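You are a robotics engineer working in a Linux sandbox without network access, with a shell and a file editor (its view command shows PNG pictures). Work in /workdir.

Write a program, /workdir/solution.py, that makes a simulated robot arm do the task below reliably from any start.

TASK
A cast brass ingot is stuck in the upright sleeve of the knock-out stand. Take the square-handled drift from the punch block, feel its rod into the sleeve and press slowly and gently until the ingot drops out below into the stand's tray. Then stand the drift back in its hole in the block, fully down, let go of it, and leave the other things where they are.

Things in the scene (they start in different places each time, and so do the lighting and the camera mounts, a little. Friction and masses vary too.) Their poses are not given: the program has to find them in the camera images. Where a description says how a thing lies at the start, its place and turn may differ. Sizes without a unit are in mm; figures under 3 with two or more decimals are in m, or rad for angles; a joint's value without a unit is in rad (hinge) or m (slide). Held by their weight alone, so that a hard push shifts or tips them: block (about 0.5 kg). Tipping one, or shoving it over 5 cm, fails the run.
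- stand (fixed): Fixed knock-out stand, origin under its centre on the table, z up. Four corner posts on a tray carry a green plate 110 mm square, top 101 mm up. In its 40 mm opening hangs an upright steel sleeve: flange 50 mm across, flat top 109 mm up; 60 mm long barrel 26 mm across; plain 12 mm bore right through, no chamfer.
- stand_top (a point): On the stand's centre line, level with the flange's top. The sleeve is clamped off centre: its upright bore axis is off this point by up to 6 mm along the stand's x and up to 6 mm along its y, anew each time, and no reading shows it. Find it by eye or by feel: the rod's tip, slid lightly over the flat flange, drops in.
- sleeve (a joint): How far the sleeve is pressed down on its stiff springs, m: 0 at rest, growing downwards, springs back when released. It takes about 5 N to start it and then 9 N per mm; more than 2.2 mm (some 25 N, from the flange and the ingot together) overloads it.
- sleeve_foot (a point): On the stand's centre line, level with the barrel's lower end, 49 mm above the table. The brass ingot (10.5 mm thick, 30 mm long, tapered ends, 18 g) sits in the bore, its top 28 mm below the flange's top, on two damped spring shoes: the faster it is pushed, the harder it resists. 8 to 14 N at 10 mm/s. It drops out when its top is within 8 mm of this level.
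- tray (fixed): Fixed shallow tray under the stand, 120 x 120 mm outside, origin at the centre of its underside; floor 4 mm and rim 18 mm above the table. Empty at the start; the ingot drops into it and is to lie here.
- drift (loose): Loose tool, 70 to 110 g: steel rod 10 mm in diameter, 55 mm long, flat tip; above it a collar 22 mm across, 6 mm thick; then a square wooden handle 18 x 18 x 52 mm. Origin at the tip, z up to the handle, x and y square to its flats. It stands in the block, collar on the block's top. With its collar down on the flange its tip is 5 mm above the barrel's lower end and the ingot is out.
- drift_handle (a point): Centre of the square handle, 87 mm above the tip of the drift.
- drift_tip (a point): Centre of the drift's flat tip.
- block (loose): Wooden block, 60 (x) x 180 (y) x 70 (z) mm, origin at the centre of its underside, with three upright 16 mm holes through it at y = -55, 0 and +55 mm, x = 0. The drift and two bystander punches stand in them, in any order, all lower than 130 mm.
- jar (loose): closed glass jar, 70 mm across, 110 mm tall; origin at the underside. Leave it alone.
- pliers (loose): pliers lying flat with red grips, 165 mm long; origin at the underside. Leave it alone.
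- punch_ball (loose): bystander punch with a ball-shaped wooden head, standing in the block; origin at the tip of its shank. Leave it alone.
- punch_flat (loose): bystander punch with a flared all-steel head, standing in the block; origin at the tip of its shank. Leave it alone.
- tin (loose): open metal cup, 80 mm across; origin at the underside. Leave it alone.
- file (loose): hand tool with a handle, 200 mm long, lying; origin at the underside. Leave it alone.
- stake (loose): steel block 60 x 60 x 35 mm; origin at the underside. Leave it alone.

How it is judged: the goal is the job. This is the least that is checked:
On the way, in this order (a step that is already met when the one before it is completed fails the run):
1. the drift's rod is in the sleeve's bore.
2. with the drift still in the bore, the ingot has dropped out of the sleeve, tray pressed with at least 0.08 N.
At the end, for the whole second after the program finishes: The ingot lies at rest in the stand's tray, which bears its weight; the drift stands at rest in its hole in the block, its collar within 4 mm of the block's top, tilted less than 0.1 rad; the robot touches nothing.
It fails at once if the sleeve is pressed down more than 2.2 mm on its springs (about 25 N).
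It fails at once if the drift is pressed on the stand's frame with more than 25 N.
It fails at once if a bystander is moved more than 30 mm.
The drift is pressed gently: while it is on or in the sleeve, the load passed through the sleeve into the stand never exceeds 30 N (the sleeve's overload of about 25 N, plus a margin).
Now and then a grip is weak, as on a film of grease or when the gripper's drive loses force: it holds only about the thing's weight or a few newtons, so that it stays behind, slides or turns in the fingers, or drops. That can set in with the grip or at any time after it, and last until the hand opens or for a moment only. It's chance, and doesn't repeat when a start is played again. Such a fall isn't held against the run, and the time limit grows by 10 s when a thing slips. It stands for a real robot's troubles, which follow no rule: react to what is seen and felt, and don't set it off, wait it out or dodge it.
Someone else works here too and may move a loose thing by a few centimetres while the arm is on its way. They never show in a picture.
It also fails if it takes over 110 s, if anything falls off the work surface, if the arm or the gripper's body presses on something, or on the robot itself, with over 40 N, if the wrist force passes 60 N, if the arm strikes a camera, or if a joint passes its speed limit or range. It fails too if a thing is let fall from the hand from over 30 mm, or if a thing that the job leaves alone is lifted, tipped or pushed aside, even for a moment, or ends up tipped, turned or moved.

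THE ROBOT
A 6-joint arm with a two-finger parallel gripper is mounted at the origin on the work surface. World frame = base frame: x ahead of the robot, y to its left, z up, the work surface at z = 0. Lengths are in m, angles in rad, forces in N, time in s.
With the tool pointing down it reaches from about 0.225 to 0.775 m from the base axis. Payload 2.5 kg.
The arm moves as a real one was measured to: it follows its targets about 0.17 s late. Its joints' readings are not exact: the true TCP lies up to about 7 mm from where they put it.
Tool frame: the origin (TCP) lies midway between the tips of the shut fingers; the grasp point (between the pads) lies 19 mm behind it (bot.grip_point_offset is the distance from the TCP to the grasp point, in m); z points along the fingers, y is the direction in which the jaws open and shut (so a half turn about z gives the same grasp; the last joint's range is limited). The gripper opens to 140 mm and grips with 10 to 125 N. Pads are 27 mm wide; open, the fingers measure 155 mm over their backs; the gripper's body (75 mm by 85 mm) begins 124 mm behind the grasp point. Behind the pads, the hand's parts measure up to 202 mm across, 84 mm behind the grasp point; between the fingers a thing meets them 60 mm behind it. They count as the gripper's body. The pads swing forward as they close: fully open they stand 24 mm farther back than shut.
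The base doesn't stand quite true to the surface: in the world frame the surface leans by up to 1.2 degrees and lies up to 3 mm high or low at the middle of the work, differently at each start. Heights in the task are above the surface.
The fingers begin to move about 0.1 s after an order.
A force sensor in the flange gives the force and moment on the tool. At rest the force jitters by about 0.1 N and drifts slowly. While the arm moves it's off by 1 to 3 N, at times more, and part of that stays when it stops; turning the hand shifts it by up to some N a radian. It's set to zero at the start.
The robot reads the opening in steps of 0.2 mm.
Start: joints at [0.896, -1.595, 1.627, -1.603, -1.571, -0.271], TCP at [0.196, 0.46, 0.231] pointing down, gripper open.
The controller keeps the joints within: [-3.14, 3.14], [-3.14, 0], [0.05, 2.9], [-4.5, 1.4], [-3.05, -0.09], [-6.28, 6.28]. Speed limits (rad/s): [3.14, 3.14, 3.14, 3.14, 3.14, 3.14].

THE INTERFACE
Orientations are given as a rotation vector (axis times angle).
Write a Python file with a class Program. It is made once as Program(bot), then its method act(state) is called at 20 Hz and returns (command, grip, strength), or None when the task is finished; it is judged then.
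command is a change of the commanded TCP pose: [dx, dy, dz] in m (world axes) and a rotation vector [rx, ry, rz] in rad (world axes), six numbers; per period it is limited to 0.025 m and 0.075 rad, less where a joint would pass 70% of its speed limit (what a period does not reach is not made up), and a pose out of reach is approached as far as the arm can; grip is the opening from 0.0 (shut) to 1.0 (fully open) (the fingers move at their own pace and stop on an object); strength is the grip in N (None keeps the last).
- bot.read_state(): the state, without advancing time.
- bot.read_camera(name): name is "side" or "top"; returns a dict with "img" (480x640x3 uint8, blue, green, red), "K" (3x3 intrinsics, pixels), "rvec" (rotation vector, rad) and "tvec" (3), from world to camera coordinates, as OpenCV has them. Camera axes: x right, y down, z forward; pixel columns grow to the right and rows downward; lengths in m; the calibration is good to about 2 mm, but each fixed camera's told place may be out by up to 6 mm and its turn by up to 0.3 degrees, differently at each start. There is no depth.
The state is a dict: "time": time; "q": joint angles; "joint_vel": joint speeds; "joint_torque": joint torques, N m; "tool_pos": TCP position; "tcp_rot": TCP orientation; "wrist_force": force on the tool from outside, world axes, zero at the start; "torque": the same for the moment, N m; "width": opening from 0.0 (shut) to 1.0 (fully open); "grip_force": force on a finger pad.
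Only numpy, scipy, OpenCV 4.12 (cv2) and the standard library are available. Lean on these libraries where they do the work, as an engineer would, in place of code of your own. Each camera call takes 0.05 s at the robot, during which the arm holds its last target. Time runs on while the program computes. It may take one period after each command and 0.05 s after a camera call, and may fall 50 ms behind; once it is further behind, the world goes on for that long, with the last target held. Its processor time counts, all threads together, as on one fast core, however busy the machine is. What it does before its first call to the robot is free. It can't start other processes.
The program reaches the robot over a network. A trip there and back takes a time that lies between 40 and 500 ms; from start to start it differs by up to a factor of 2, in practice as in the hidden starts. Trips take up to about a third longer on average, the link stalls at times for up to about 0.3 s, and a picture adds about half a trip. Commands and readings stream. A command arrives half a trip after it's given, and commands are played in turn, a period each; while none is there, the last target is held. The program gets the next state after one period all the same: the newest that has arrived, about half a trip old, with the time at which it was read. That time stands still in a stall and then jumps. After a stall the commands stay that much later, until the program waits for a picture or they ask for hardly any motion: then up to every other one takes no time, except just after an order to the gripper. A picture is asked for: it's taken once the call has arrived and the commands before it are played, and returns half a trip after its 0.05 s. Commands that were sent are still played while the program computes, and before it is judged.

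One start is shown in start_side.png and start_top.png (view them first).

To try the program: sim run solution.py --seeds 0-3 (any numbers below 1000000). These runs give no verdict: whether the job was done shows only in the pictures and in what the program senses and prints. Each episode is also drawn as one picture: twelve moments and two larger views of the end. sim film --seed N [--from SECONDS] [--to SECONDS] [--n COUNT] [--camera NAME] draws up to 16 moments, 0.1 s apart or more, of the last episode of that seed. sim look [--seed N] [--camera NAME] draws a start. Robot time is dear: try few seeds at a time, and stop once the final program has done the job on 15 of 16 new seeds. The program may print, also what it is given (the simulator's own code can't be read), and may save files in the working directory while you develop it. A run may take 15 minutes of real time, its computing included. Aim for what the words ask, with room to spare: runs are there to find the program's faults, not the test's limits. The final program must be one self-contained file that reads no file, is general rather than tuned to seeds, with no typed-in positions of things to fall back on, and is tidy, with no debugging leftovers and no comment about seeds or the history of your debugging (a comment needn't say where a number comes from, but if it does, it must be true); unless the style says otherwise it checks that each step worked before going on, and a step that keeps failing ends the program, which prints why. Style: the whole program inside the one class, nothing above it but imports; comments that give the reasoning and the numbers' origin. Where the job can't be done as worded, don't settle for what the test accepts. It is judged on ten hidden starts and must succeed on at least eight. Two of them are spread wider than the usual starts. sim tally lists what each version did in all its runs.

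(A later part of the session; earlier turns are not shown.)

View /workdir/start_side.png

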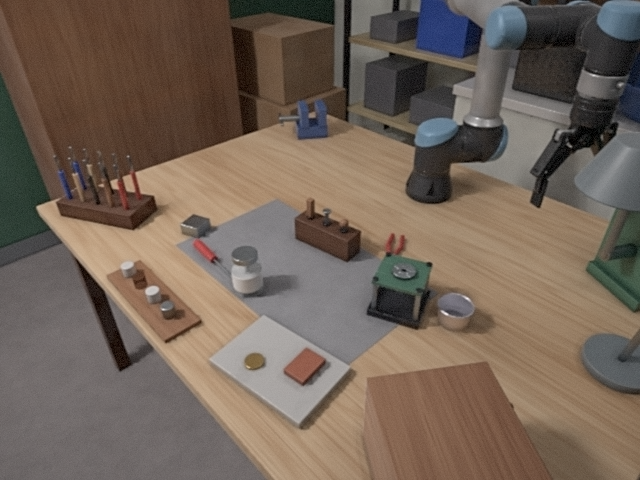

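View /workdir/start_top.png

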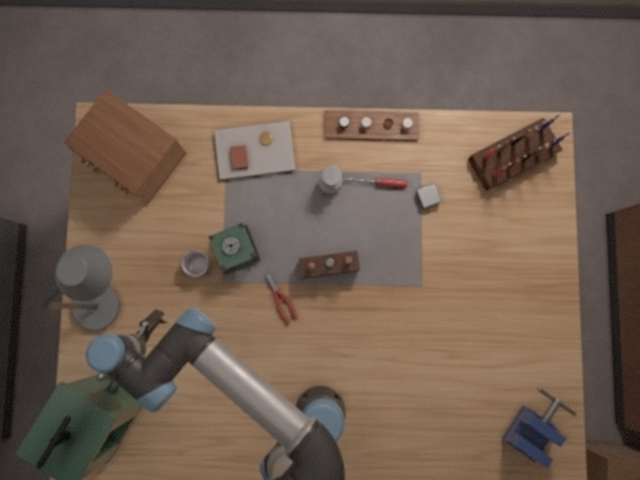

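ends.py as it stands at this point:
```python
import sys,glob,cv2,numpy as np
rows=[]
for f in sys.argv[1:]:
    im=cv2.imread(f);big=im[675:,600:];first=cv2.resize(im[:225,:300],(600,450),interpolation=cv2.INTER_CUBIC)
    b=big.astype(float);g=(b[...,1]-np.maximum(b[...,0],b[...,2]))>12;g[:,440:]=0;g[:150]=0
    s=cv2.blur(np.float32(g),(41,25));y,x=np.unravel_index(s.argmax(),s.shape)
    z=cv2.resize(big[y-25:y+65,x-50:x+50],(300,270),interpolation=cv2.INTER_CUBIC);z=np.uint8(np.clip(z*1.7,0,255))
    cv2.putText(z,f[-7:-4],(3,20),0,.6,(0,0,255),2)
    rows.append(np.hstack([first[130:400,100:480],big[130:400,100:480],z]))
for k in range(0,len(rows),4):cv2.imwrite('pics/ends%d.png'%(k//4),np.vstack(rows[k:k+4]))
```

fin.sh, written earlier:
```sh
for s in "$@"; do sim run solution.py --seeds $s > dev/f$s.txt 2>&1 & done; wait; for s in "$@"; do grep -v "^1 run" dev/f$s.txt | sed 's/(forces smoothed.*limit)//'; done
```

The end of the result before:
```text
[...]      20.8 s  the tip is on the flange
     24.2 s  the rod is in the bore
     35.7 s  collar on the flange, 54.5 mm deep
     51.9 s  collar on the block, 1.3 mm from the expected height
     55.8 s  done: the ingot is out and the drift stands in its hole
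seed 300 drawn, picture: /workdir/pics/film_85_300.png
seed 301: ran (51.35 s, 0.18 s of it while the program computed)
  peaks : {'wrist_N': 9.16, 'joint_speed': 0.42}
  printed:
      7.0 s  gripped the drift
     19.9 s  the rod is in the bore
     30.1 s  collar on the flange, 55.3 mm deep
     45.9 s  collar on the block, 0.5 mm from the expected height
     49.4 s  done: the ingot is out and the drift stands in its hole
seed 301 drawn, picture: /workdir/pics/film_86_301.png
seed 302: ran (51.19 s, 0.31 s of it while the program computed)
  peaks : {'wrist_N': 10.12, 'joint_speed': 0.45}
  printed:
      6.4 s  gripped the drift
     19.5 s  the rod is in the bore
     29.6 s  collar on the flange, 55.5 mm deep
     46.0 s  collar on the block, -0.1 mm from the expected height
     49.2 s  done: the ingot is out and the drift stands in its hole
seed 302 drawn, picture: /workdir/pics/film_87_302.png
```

```bash
cd /workdir && bash fin.sh 303 304 305 306 307
```

```text
seed 303: ran (48.35 s, 0.28 s of it while the program computed)
  peaks : {'wrist_N': 10.33, 'joint_speed': 0.43}
  printed:
      6.2 s  gripped the drift
     19.0 s  the rod is in the bore
     28.4 s  collar on the flange, 54.8 mm deep
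     43.2 s  collar on the block, 0.7 mm from the expected height
     46.5 s  done: the ingot is out and the drift stands in its hole
seed 303 drawn, picture: /workdir/pics/film_90_303.png
seed 304: ran (57.18 s, 0.31 s of it while the program computed)
  peaks : {'wrist_N': 9.73, 'joint_speed': 0.44}
  printed:
      6.9 s  slanted grip (20.2 mm, 58 N): opening again
      9.0 s  slanted grip (22.2 mm, 58 N): opening again
     11.4 s  gripped the drift
     21.2 s  the tip is on the flange
     26.3 s  the rod is in the bore
     36.6 s  collar on the flange, 54.9 mm deep
     52.0 s  collar on the block, -0.5 mm from the expected height
     55.2 s  done: the ingot is out and the drift stands in its hole
seed 304 drawn, picture: /workdir/pics/film_91_304.png
seed 305: ran (53.08 s, 0.23 s of it while the program computed)
  peaks : {'wrist_N': 9.65, 'joint_speed': 0.35}
  printed:
      6.2 s  gripped the drift
     16.8 s  the tip is on the flange
     21.4 s  the rod is in the bore
     31.4 s  collar on the flange, 54.5 mm deep
     47.6 s  collar on the block, 0.0 mm from the expected height
     51.2 s  done: the ingot is out and the drift stands in its hole
seed 305 drawn, picture: /workdir/pics/film_89_305.png
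seed 306: ran (59.74 s, 0.21 s of it while the program computed)
  peaks : {'wrist_N': 14.65, 'joint_speed': 0.43}
  printed:
      7.0 s  slanted grip (20.5 mm, 58 N): opening again
      9.2 s  gripped the drift
     10.4 s  the grip falters (41 N)
     23.7 s  the rod is in the bore
     33.9 s  collar on the flange, 56.4 mm deep
     41.8 s  the tip met the block's top
     43.9 s  the tip met the block's top
     54.5 s  collar on the block, 1.7 mm from the expected height
     57.8 s  done: the ingot is out and the drift stands in its hole
seed 306 drawn, picture: /workdir/pics/film_93_306.png
seed 307: ran (56.81 s, 0.29 s of it while the program computed)
  peaks : {'wrist_N': 11.63, 'joint_speed': 0.52}
  printed:
      7.7 s  gripped the drift
     18.6 s  the tip is on the flange
     24.1 s  the rod is in the bore
     34.4 s  collar on the flange, 54.4 mm deep
     51.3 s  collar on the block, -0.4 mm from the expected height
     54.7 s  done: the ingot is out and the drift stands in its hole
seed 307 drawn, picture: /workdir/pics/film_92_307.png
```

```bash
cd /workdir && bash fin.sh 308 309 310 311
```

```text
seed 308: ran (54.67 s, 0.26 s of it while the program computed)
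  peaks : {'wrist_N': 10.81, 'joint_speed': 0.38}
  printed:
      6.4 s  slanted grip (19.2 mm, 58 N): opening again
      8.4 s  slanted grip (21.0 mm, 58 N): opening again
     10.7 s  gripped the drift
     23.9 s  the rod is in the bore
     33.4 s  collar on the flange, 55.3 mm deep
     49.2 s  collar on the block, 1.0 mm from the expected height
     52.7 s  done: the ingot is out and the drift stands in its hole
seed 308 drawn, picture: /workdir/pics/film_97_308.png
seed 309: ran (51.96 s, 0.17 s of it while the program computed)
  peaks : {'wrist_N': 8.96, 'joint_speed': 0.42}
  printed:
      7.0 s  gripped the drift
     20.3 s  the rod is in the bore
     30.3 s  collar on the flange, 56.5 mm deep
     46.4 s  collar on the block, 0.7 mm from the expected height
     50.1 s  done: the ingot is out and the drift stands in its hole
seed 309 drawn, picture: /workdir/pics/film_96_309.png
seed 310: ran (56.97 s, 0.21 s of it while the program computed)
  peaks : {'wrist_N': 10.74, 'joint_speed': 0.46}
  printed:
      7.0 s  gripped the drift
     17.6 s  the tip is on the flange
     25.6 s  the rod is in the bore
     35.8 s  collar on the flange, 54.7 mm deep
     51.7 s  collar on the block, -0.2 mm from the expected height
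     55.0 s  done: the ingot is out and the drift stands in its hole
seed 310 drawn, picture: /workdir/pics/film_95_310.png
seed 311: ran (59.51 s, 0.21 s of it while the program computed)
  peaks : {'wrist_N': 12.05, 'joint_speed': 0.46}
  printed:
      8.3 s  weak grip (18.0 mm, 3 N): opening again
      9.8 s  gripped the drift
     20.4 s  the tip is on the flange
     26.0 s  the rod is in the bore
     37.7 s  collar on the flange, 54.9 mm deep
     54.0 s  collar on the block, 0.2 mm from the expected height
     57.4 s  done: the ingot is out and the drift stands in its hole
seed 311 drawn, picture: /workdir/pics/film_94_311.png
```

```bash
cd /workdir && bash fin.sh 312 313 314 315; python ends.py $(for s in $(seq 300 315); do ls pics/film_*_$s.png; done); sim tally | tail -3; md5sum solution.py
```

View /workdir/pics/ends0.png

View /workdir/pics/ends1.png

View /workdir/pics/ends2.png

View /workdir/pics/ends3.png

```text
seed 312: ran (58.63 s, 0.27 s of it while the program computed)
  peaks : {'wrist_N': 11.39, 'joint_speed': 0.45}
  printed:
      8.2 s  gripped the drift
     19.0 s  the tip is on the flange
     24.3 s  the rod is in the bore
     35.9 s  collar on the flange, 54.8 mm deep
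     52.8 s  collar on the block, 0.1 mm from the expected height
     56.5 s  done: the ingot is out and the drift stands in its hole
seed 312 drawn, picture: /workdir/pics/film_100_312.png
seed 313: ran (51.54 s, 0.21 s of it while the program computed)
  peaks : {'wrist_N': 11.37, 'joint_speed': 0.48}
  printed:
      7.0 s  gripped the drift
     20.2 s  the rod is in the bore
     30.1 s  collar on the flange, 56.0 mm deep
     46.0 s  collar on the block, -0.5 mm from the expected height
     49.5 s  done: the ingot is out and the drift stands in its hole
seed 313 drawn, picture: /workdir/pics/film_99_313.png
seed 314: ran (51.11 s, 0.24 s of it while the program computed)
  peaks : {'wrist_N': 7.53, 'joint_speed': 0.42}
  printed:
      6.7 s  gripped the drift
     19.9 s  the rod is in the bore
     29.1 s  collar on the flange, 54.2 mm deep
     45.3 s  collar on the block, -0.8 mm from the expected height
     49.1 s  done: the ingot is out and the drift stands in its hole
seed 314 drawn, picture: /workdir/pics/film_98_314.png
seed 315: ran (56.22 s, 0.18 s of it while the program computed)
  peaks : {'wrist_N': 10.2, 'joint_speed': 0.42}
  printed:
      7.1 s  gripped the drift
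     17.2 s  the tip is on the flange
     24.1 s  the rod is in the bore
     35.4 s  collar on the flange, 54.9 mm deep
     50.7 s  collar on the block, 0.8 mm from the expected height
     54.3 s  done: the ingot is out and the drift stands in its hole
seed 315 drawn, picture: /workdir/pics/film_101_315.png
version 42, solution.py: 16 runs, on seeds 200-215; peak wrist force 14 N, highest fall 17 mm, largest shift of a thing to be left alone 47 mm
version 43, dev/d214.py: 1 runs, on seeds 214; peak wrist force 1 N, highest fall 0 mm, largest shift of a thing to be left alone 0 mm
version 44, solution.py as it stands: 17 runs, on seeds 214,300-315; peak wrist force 15 N, highest fall 15 mm, largest shift of a thing to be left alone 80 mm
b9d7a4c4ed3bebe74950593da5ce6021  solution.py
Traceback (most recent call last):
  File "/workdir/ends.py", line 7, in <module>
    z=cv2.resize(big[y-25:y+65,x-50:x+50],(300,270),interpolation=cv2.INTER_CUBIC);z=np.uint8(np.clip(z*1.7,0,255))
cv2.error: OpenCV(4.12.0) /io/opencv/modules/imgproc/src/resize.cpp:4208: error: (-215:Assertion failed) !ssize.empty() in function 'resize'
```

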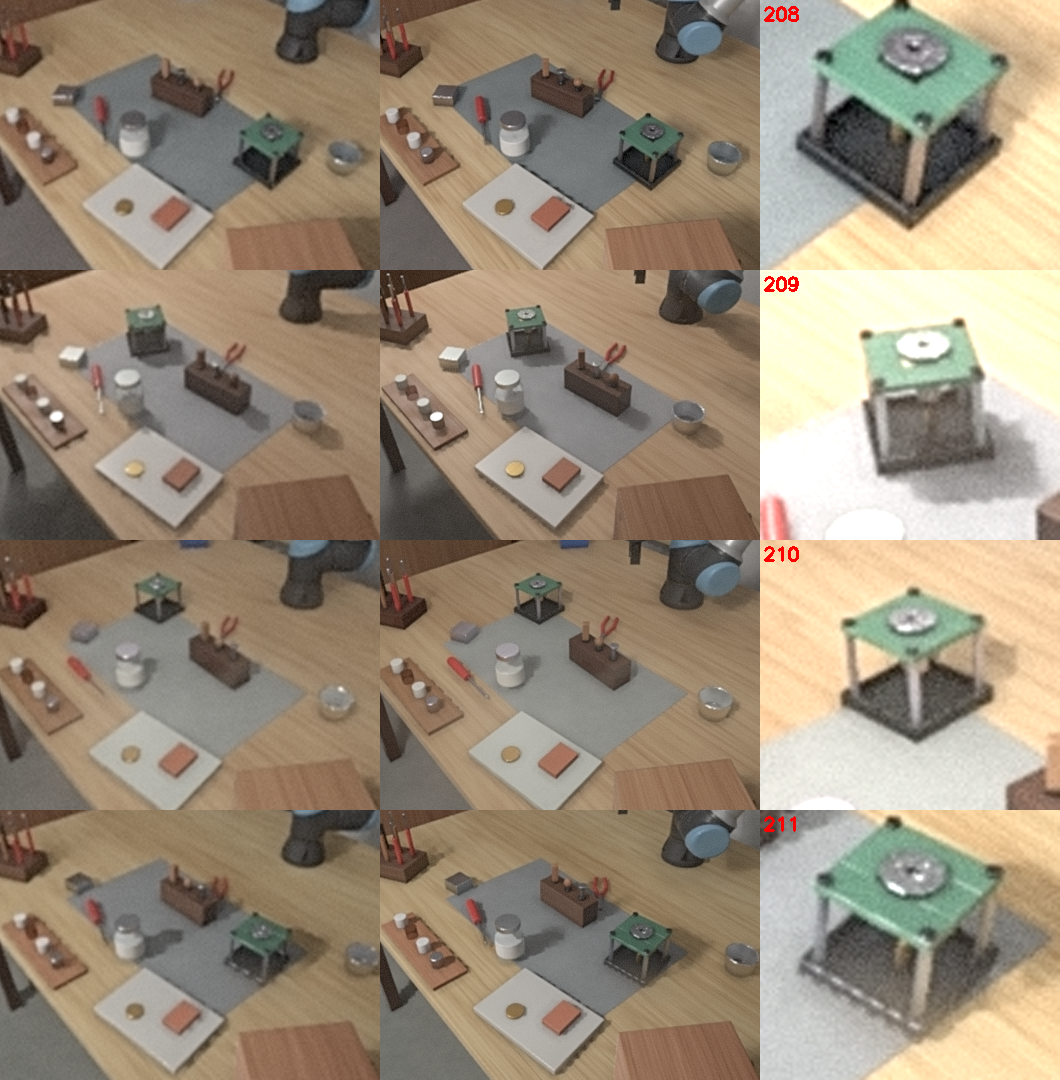

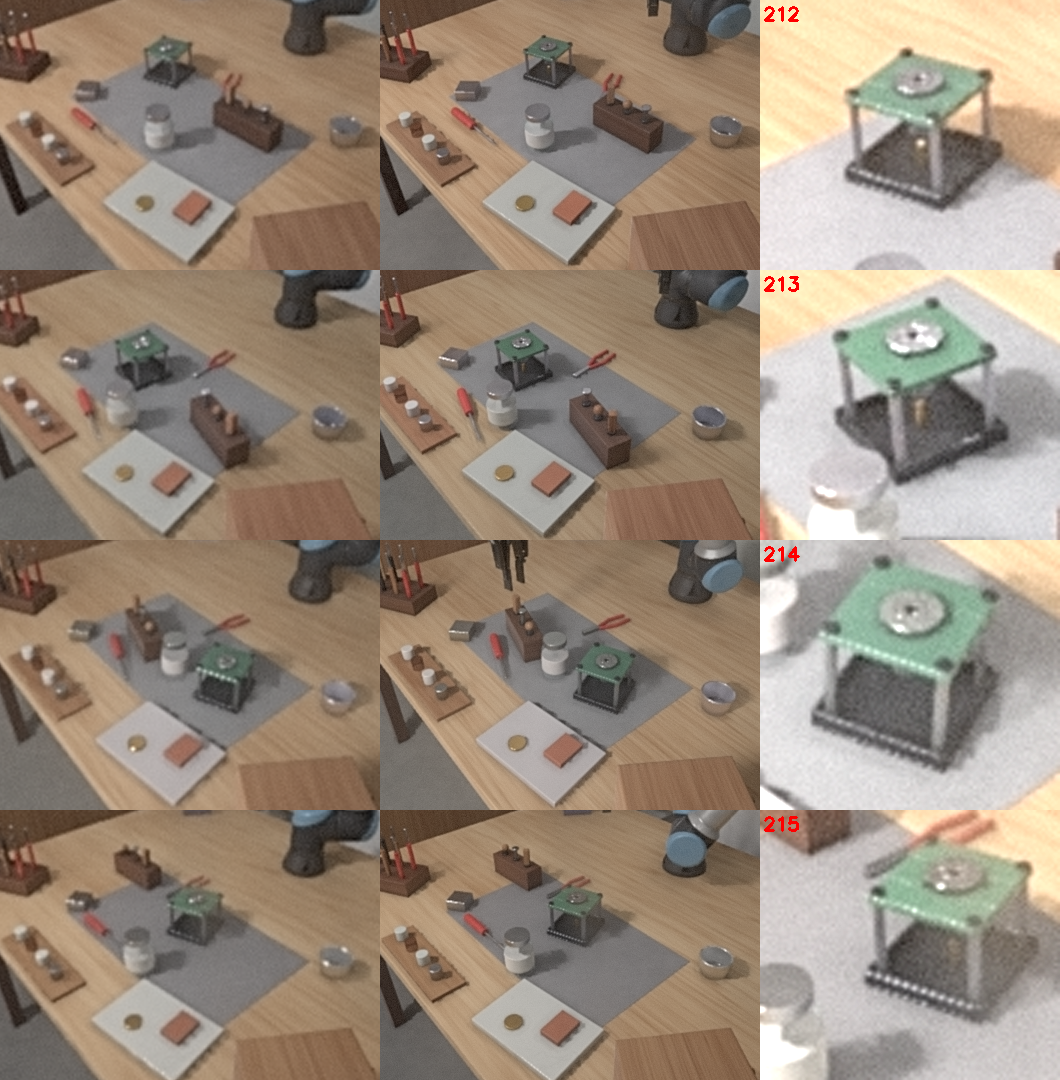

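```text
The path /workdir/pics/ends2.png does not exist. Please provide a valid path.
```

```text
The path /workdir/pics/ends3.png does not exist. Please provide a valid path.
```

```bash
cd /workdir && rm pics/ends*.png; sed -i 's/g\[:150\]=0/g[:150]=0;g[:,:130]=0;g[380:]=0/' ends.py && python ends.py $(for s in $(seq 300 315); do ls pics/film_*_$s.png; done); ls pics/ends*
```

View /workdir/pics/ends0.png

View /workdir/pics/ends1.png

View /workdir/pics/ends2.png

View /workdir/pics/ends3.png

```text
pics/ends0.png
pics/ends1.png
pics/ends2.png
pics/ends3.png
```

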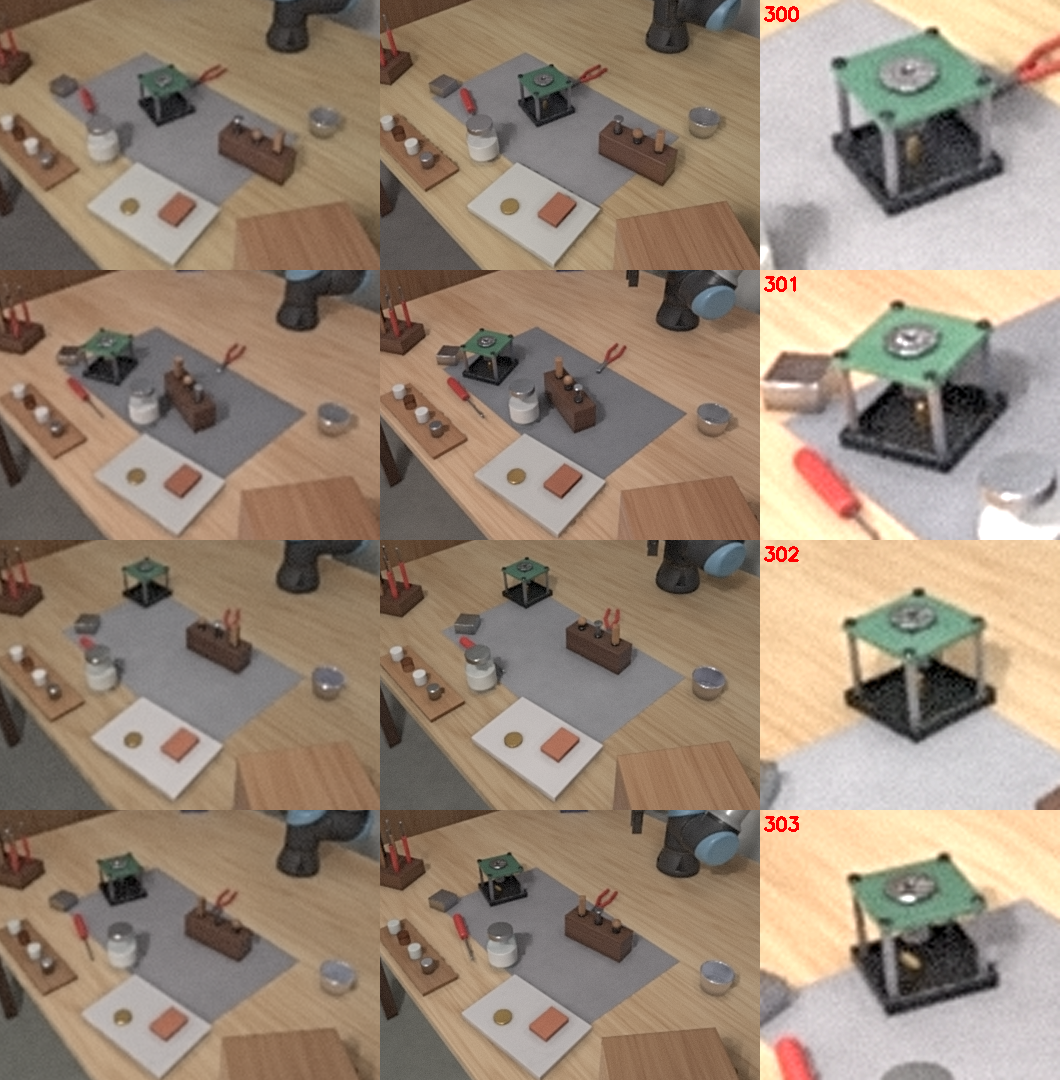

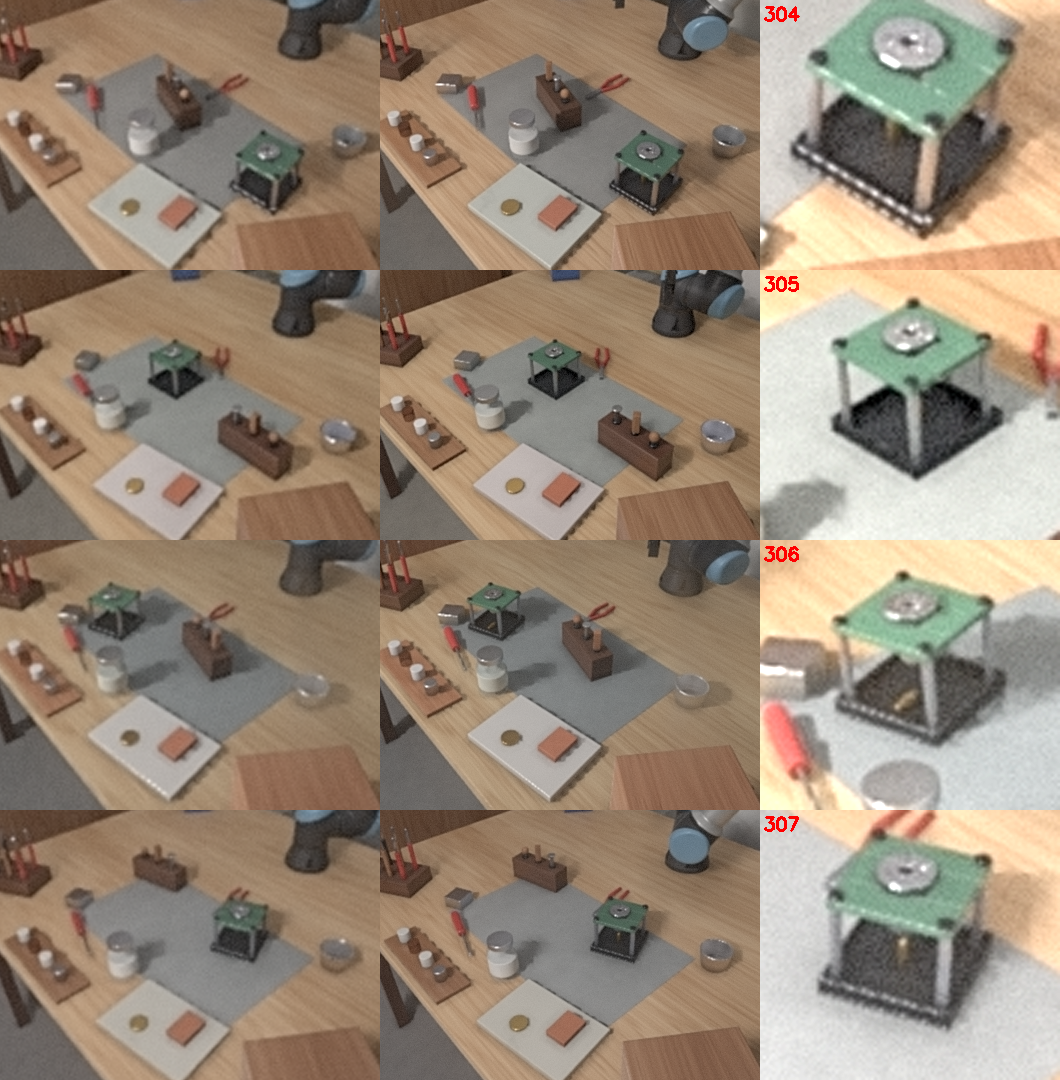

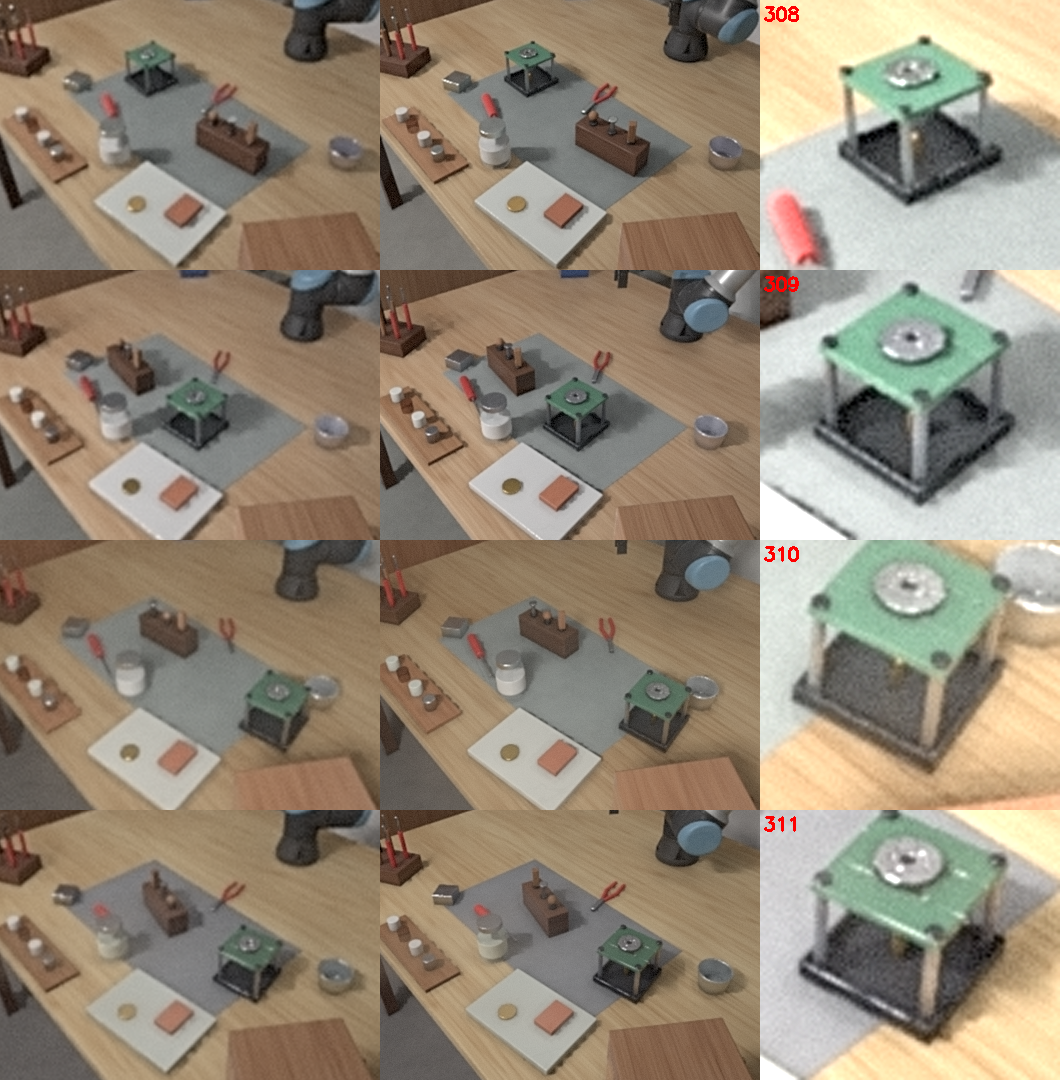

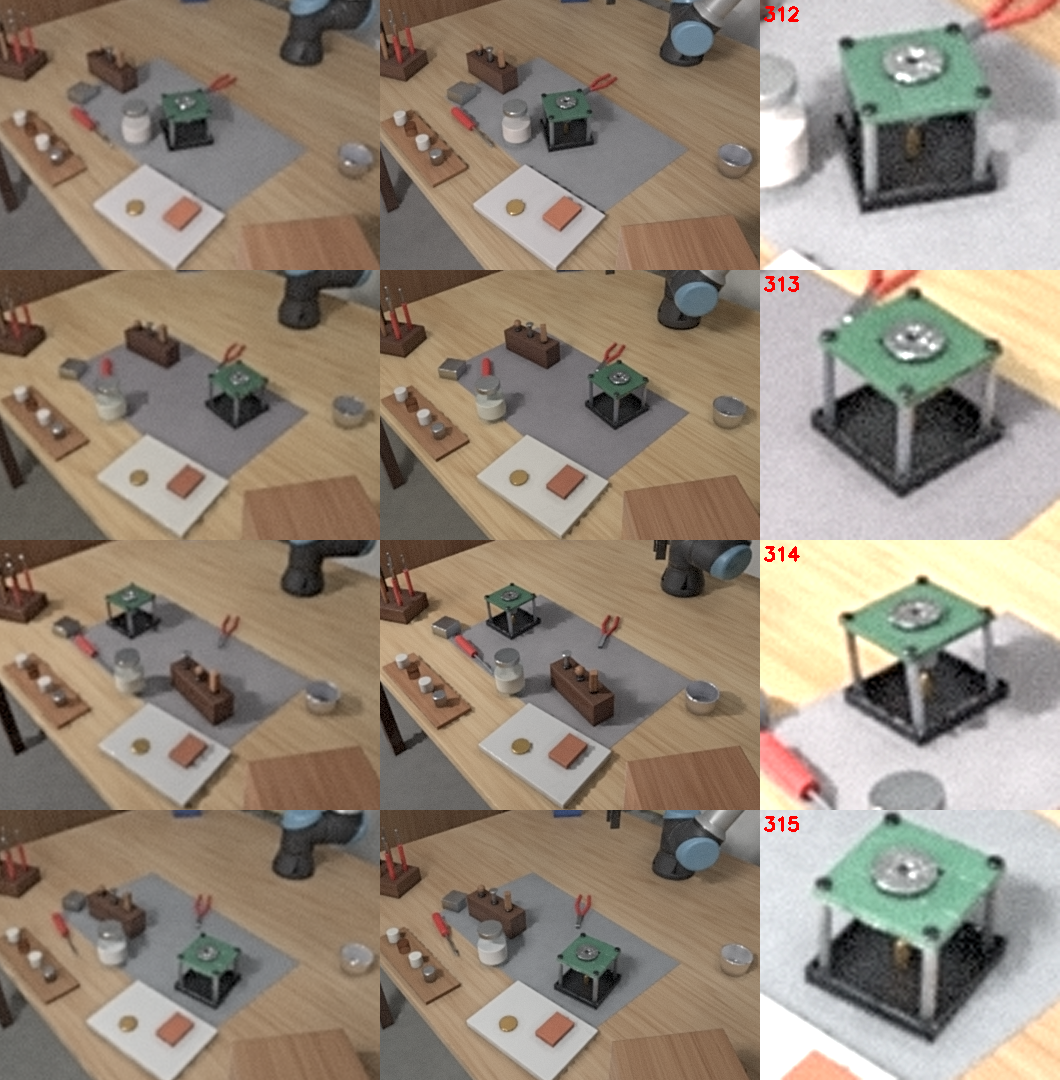

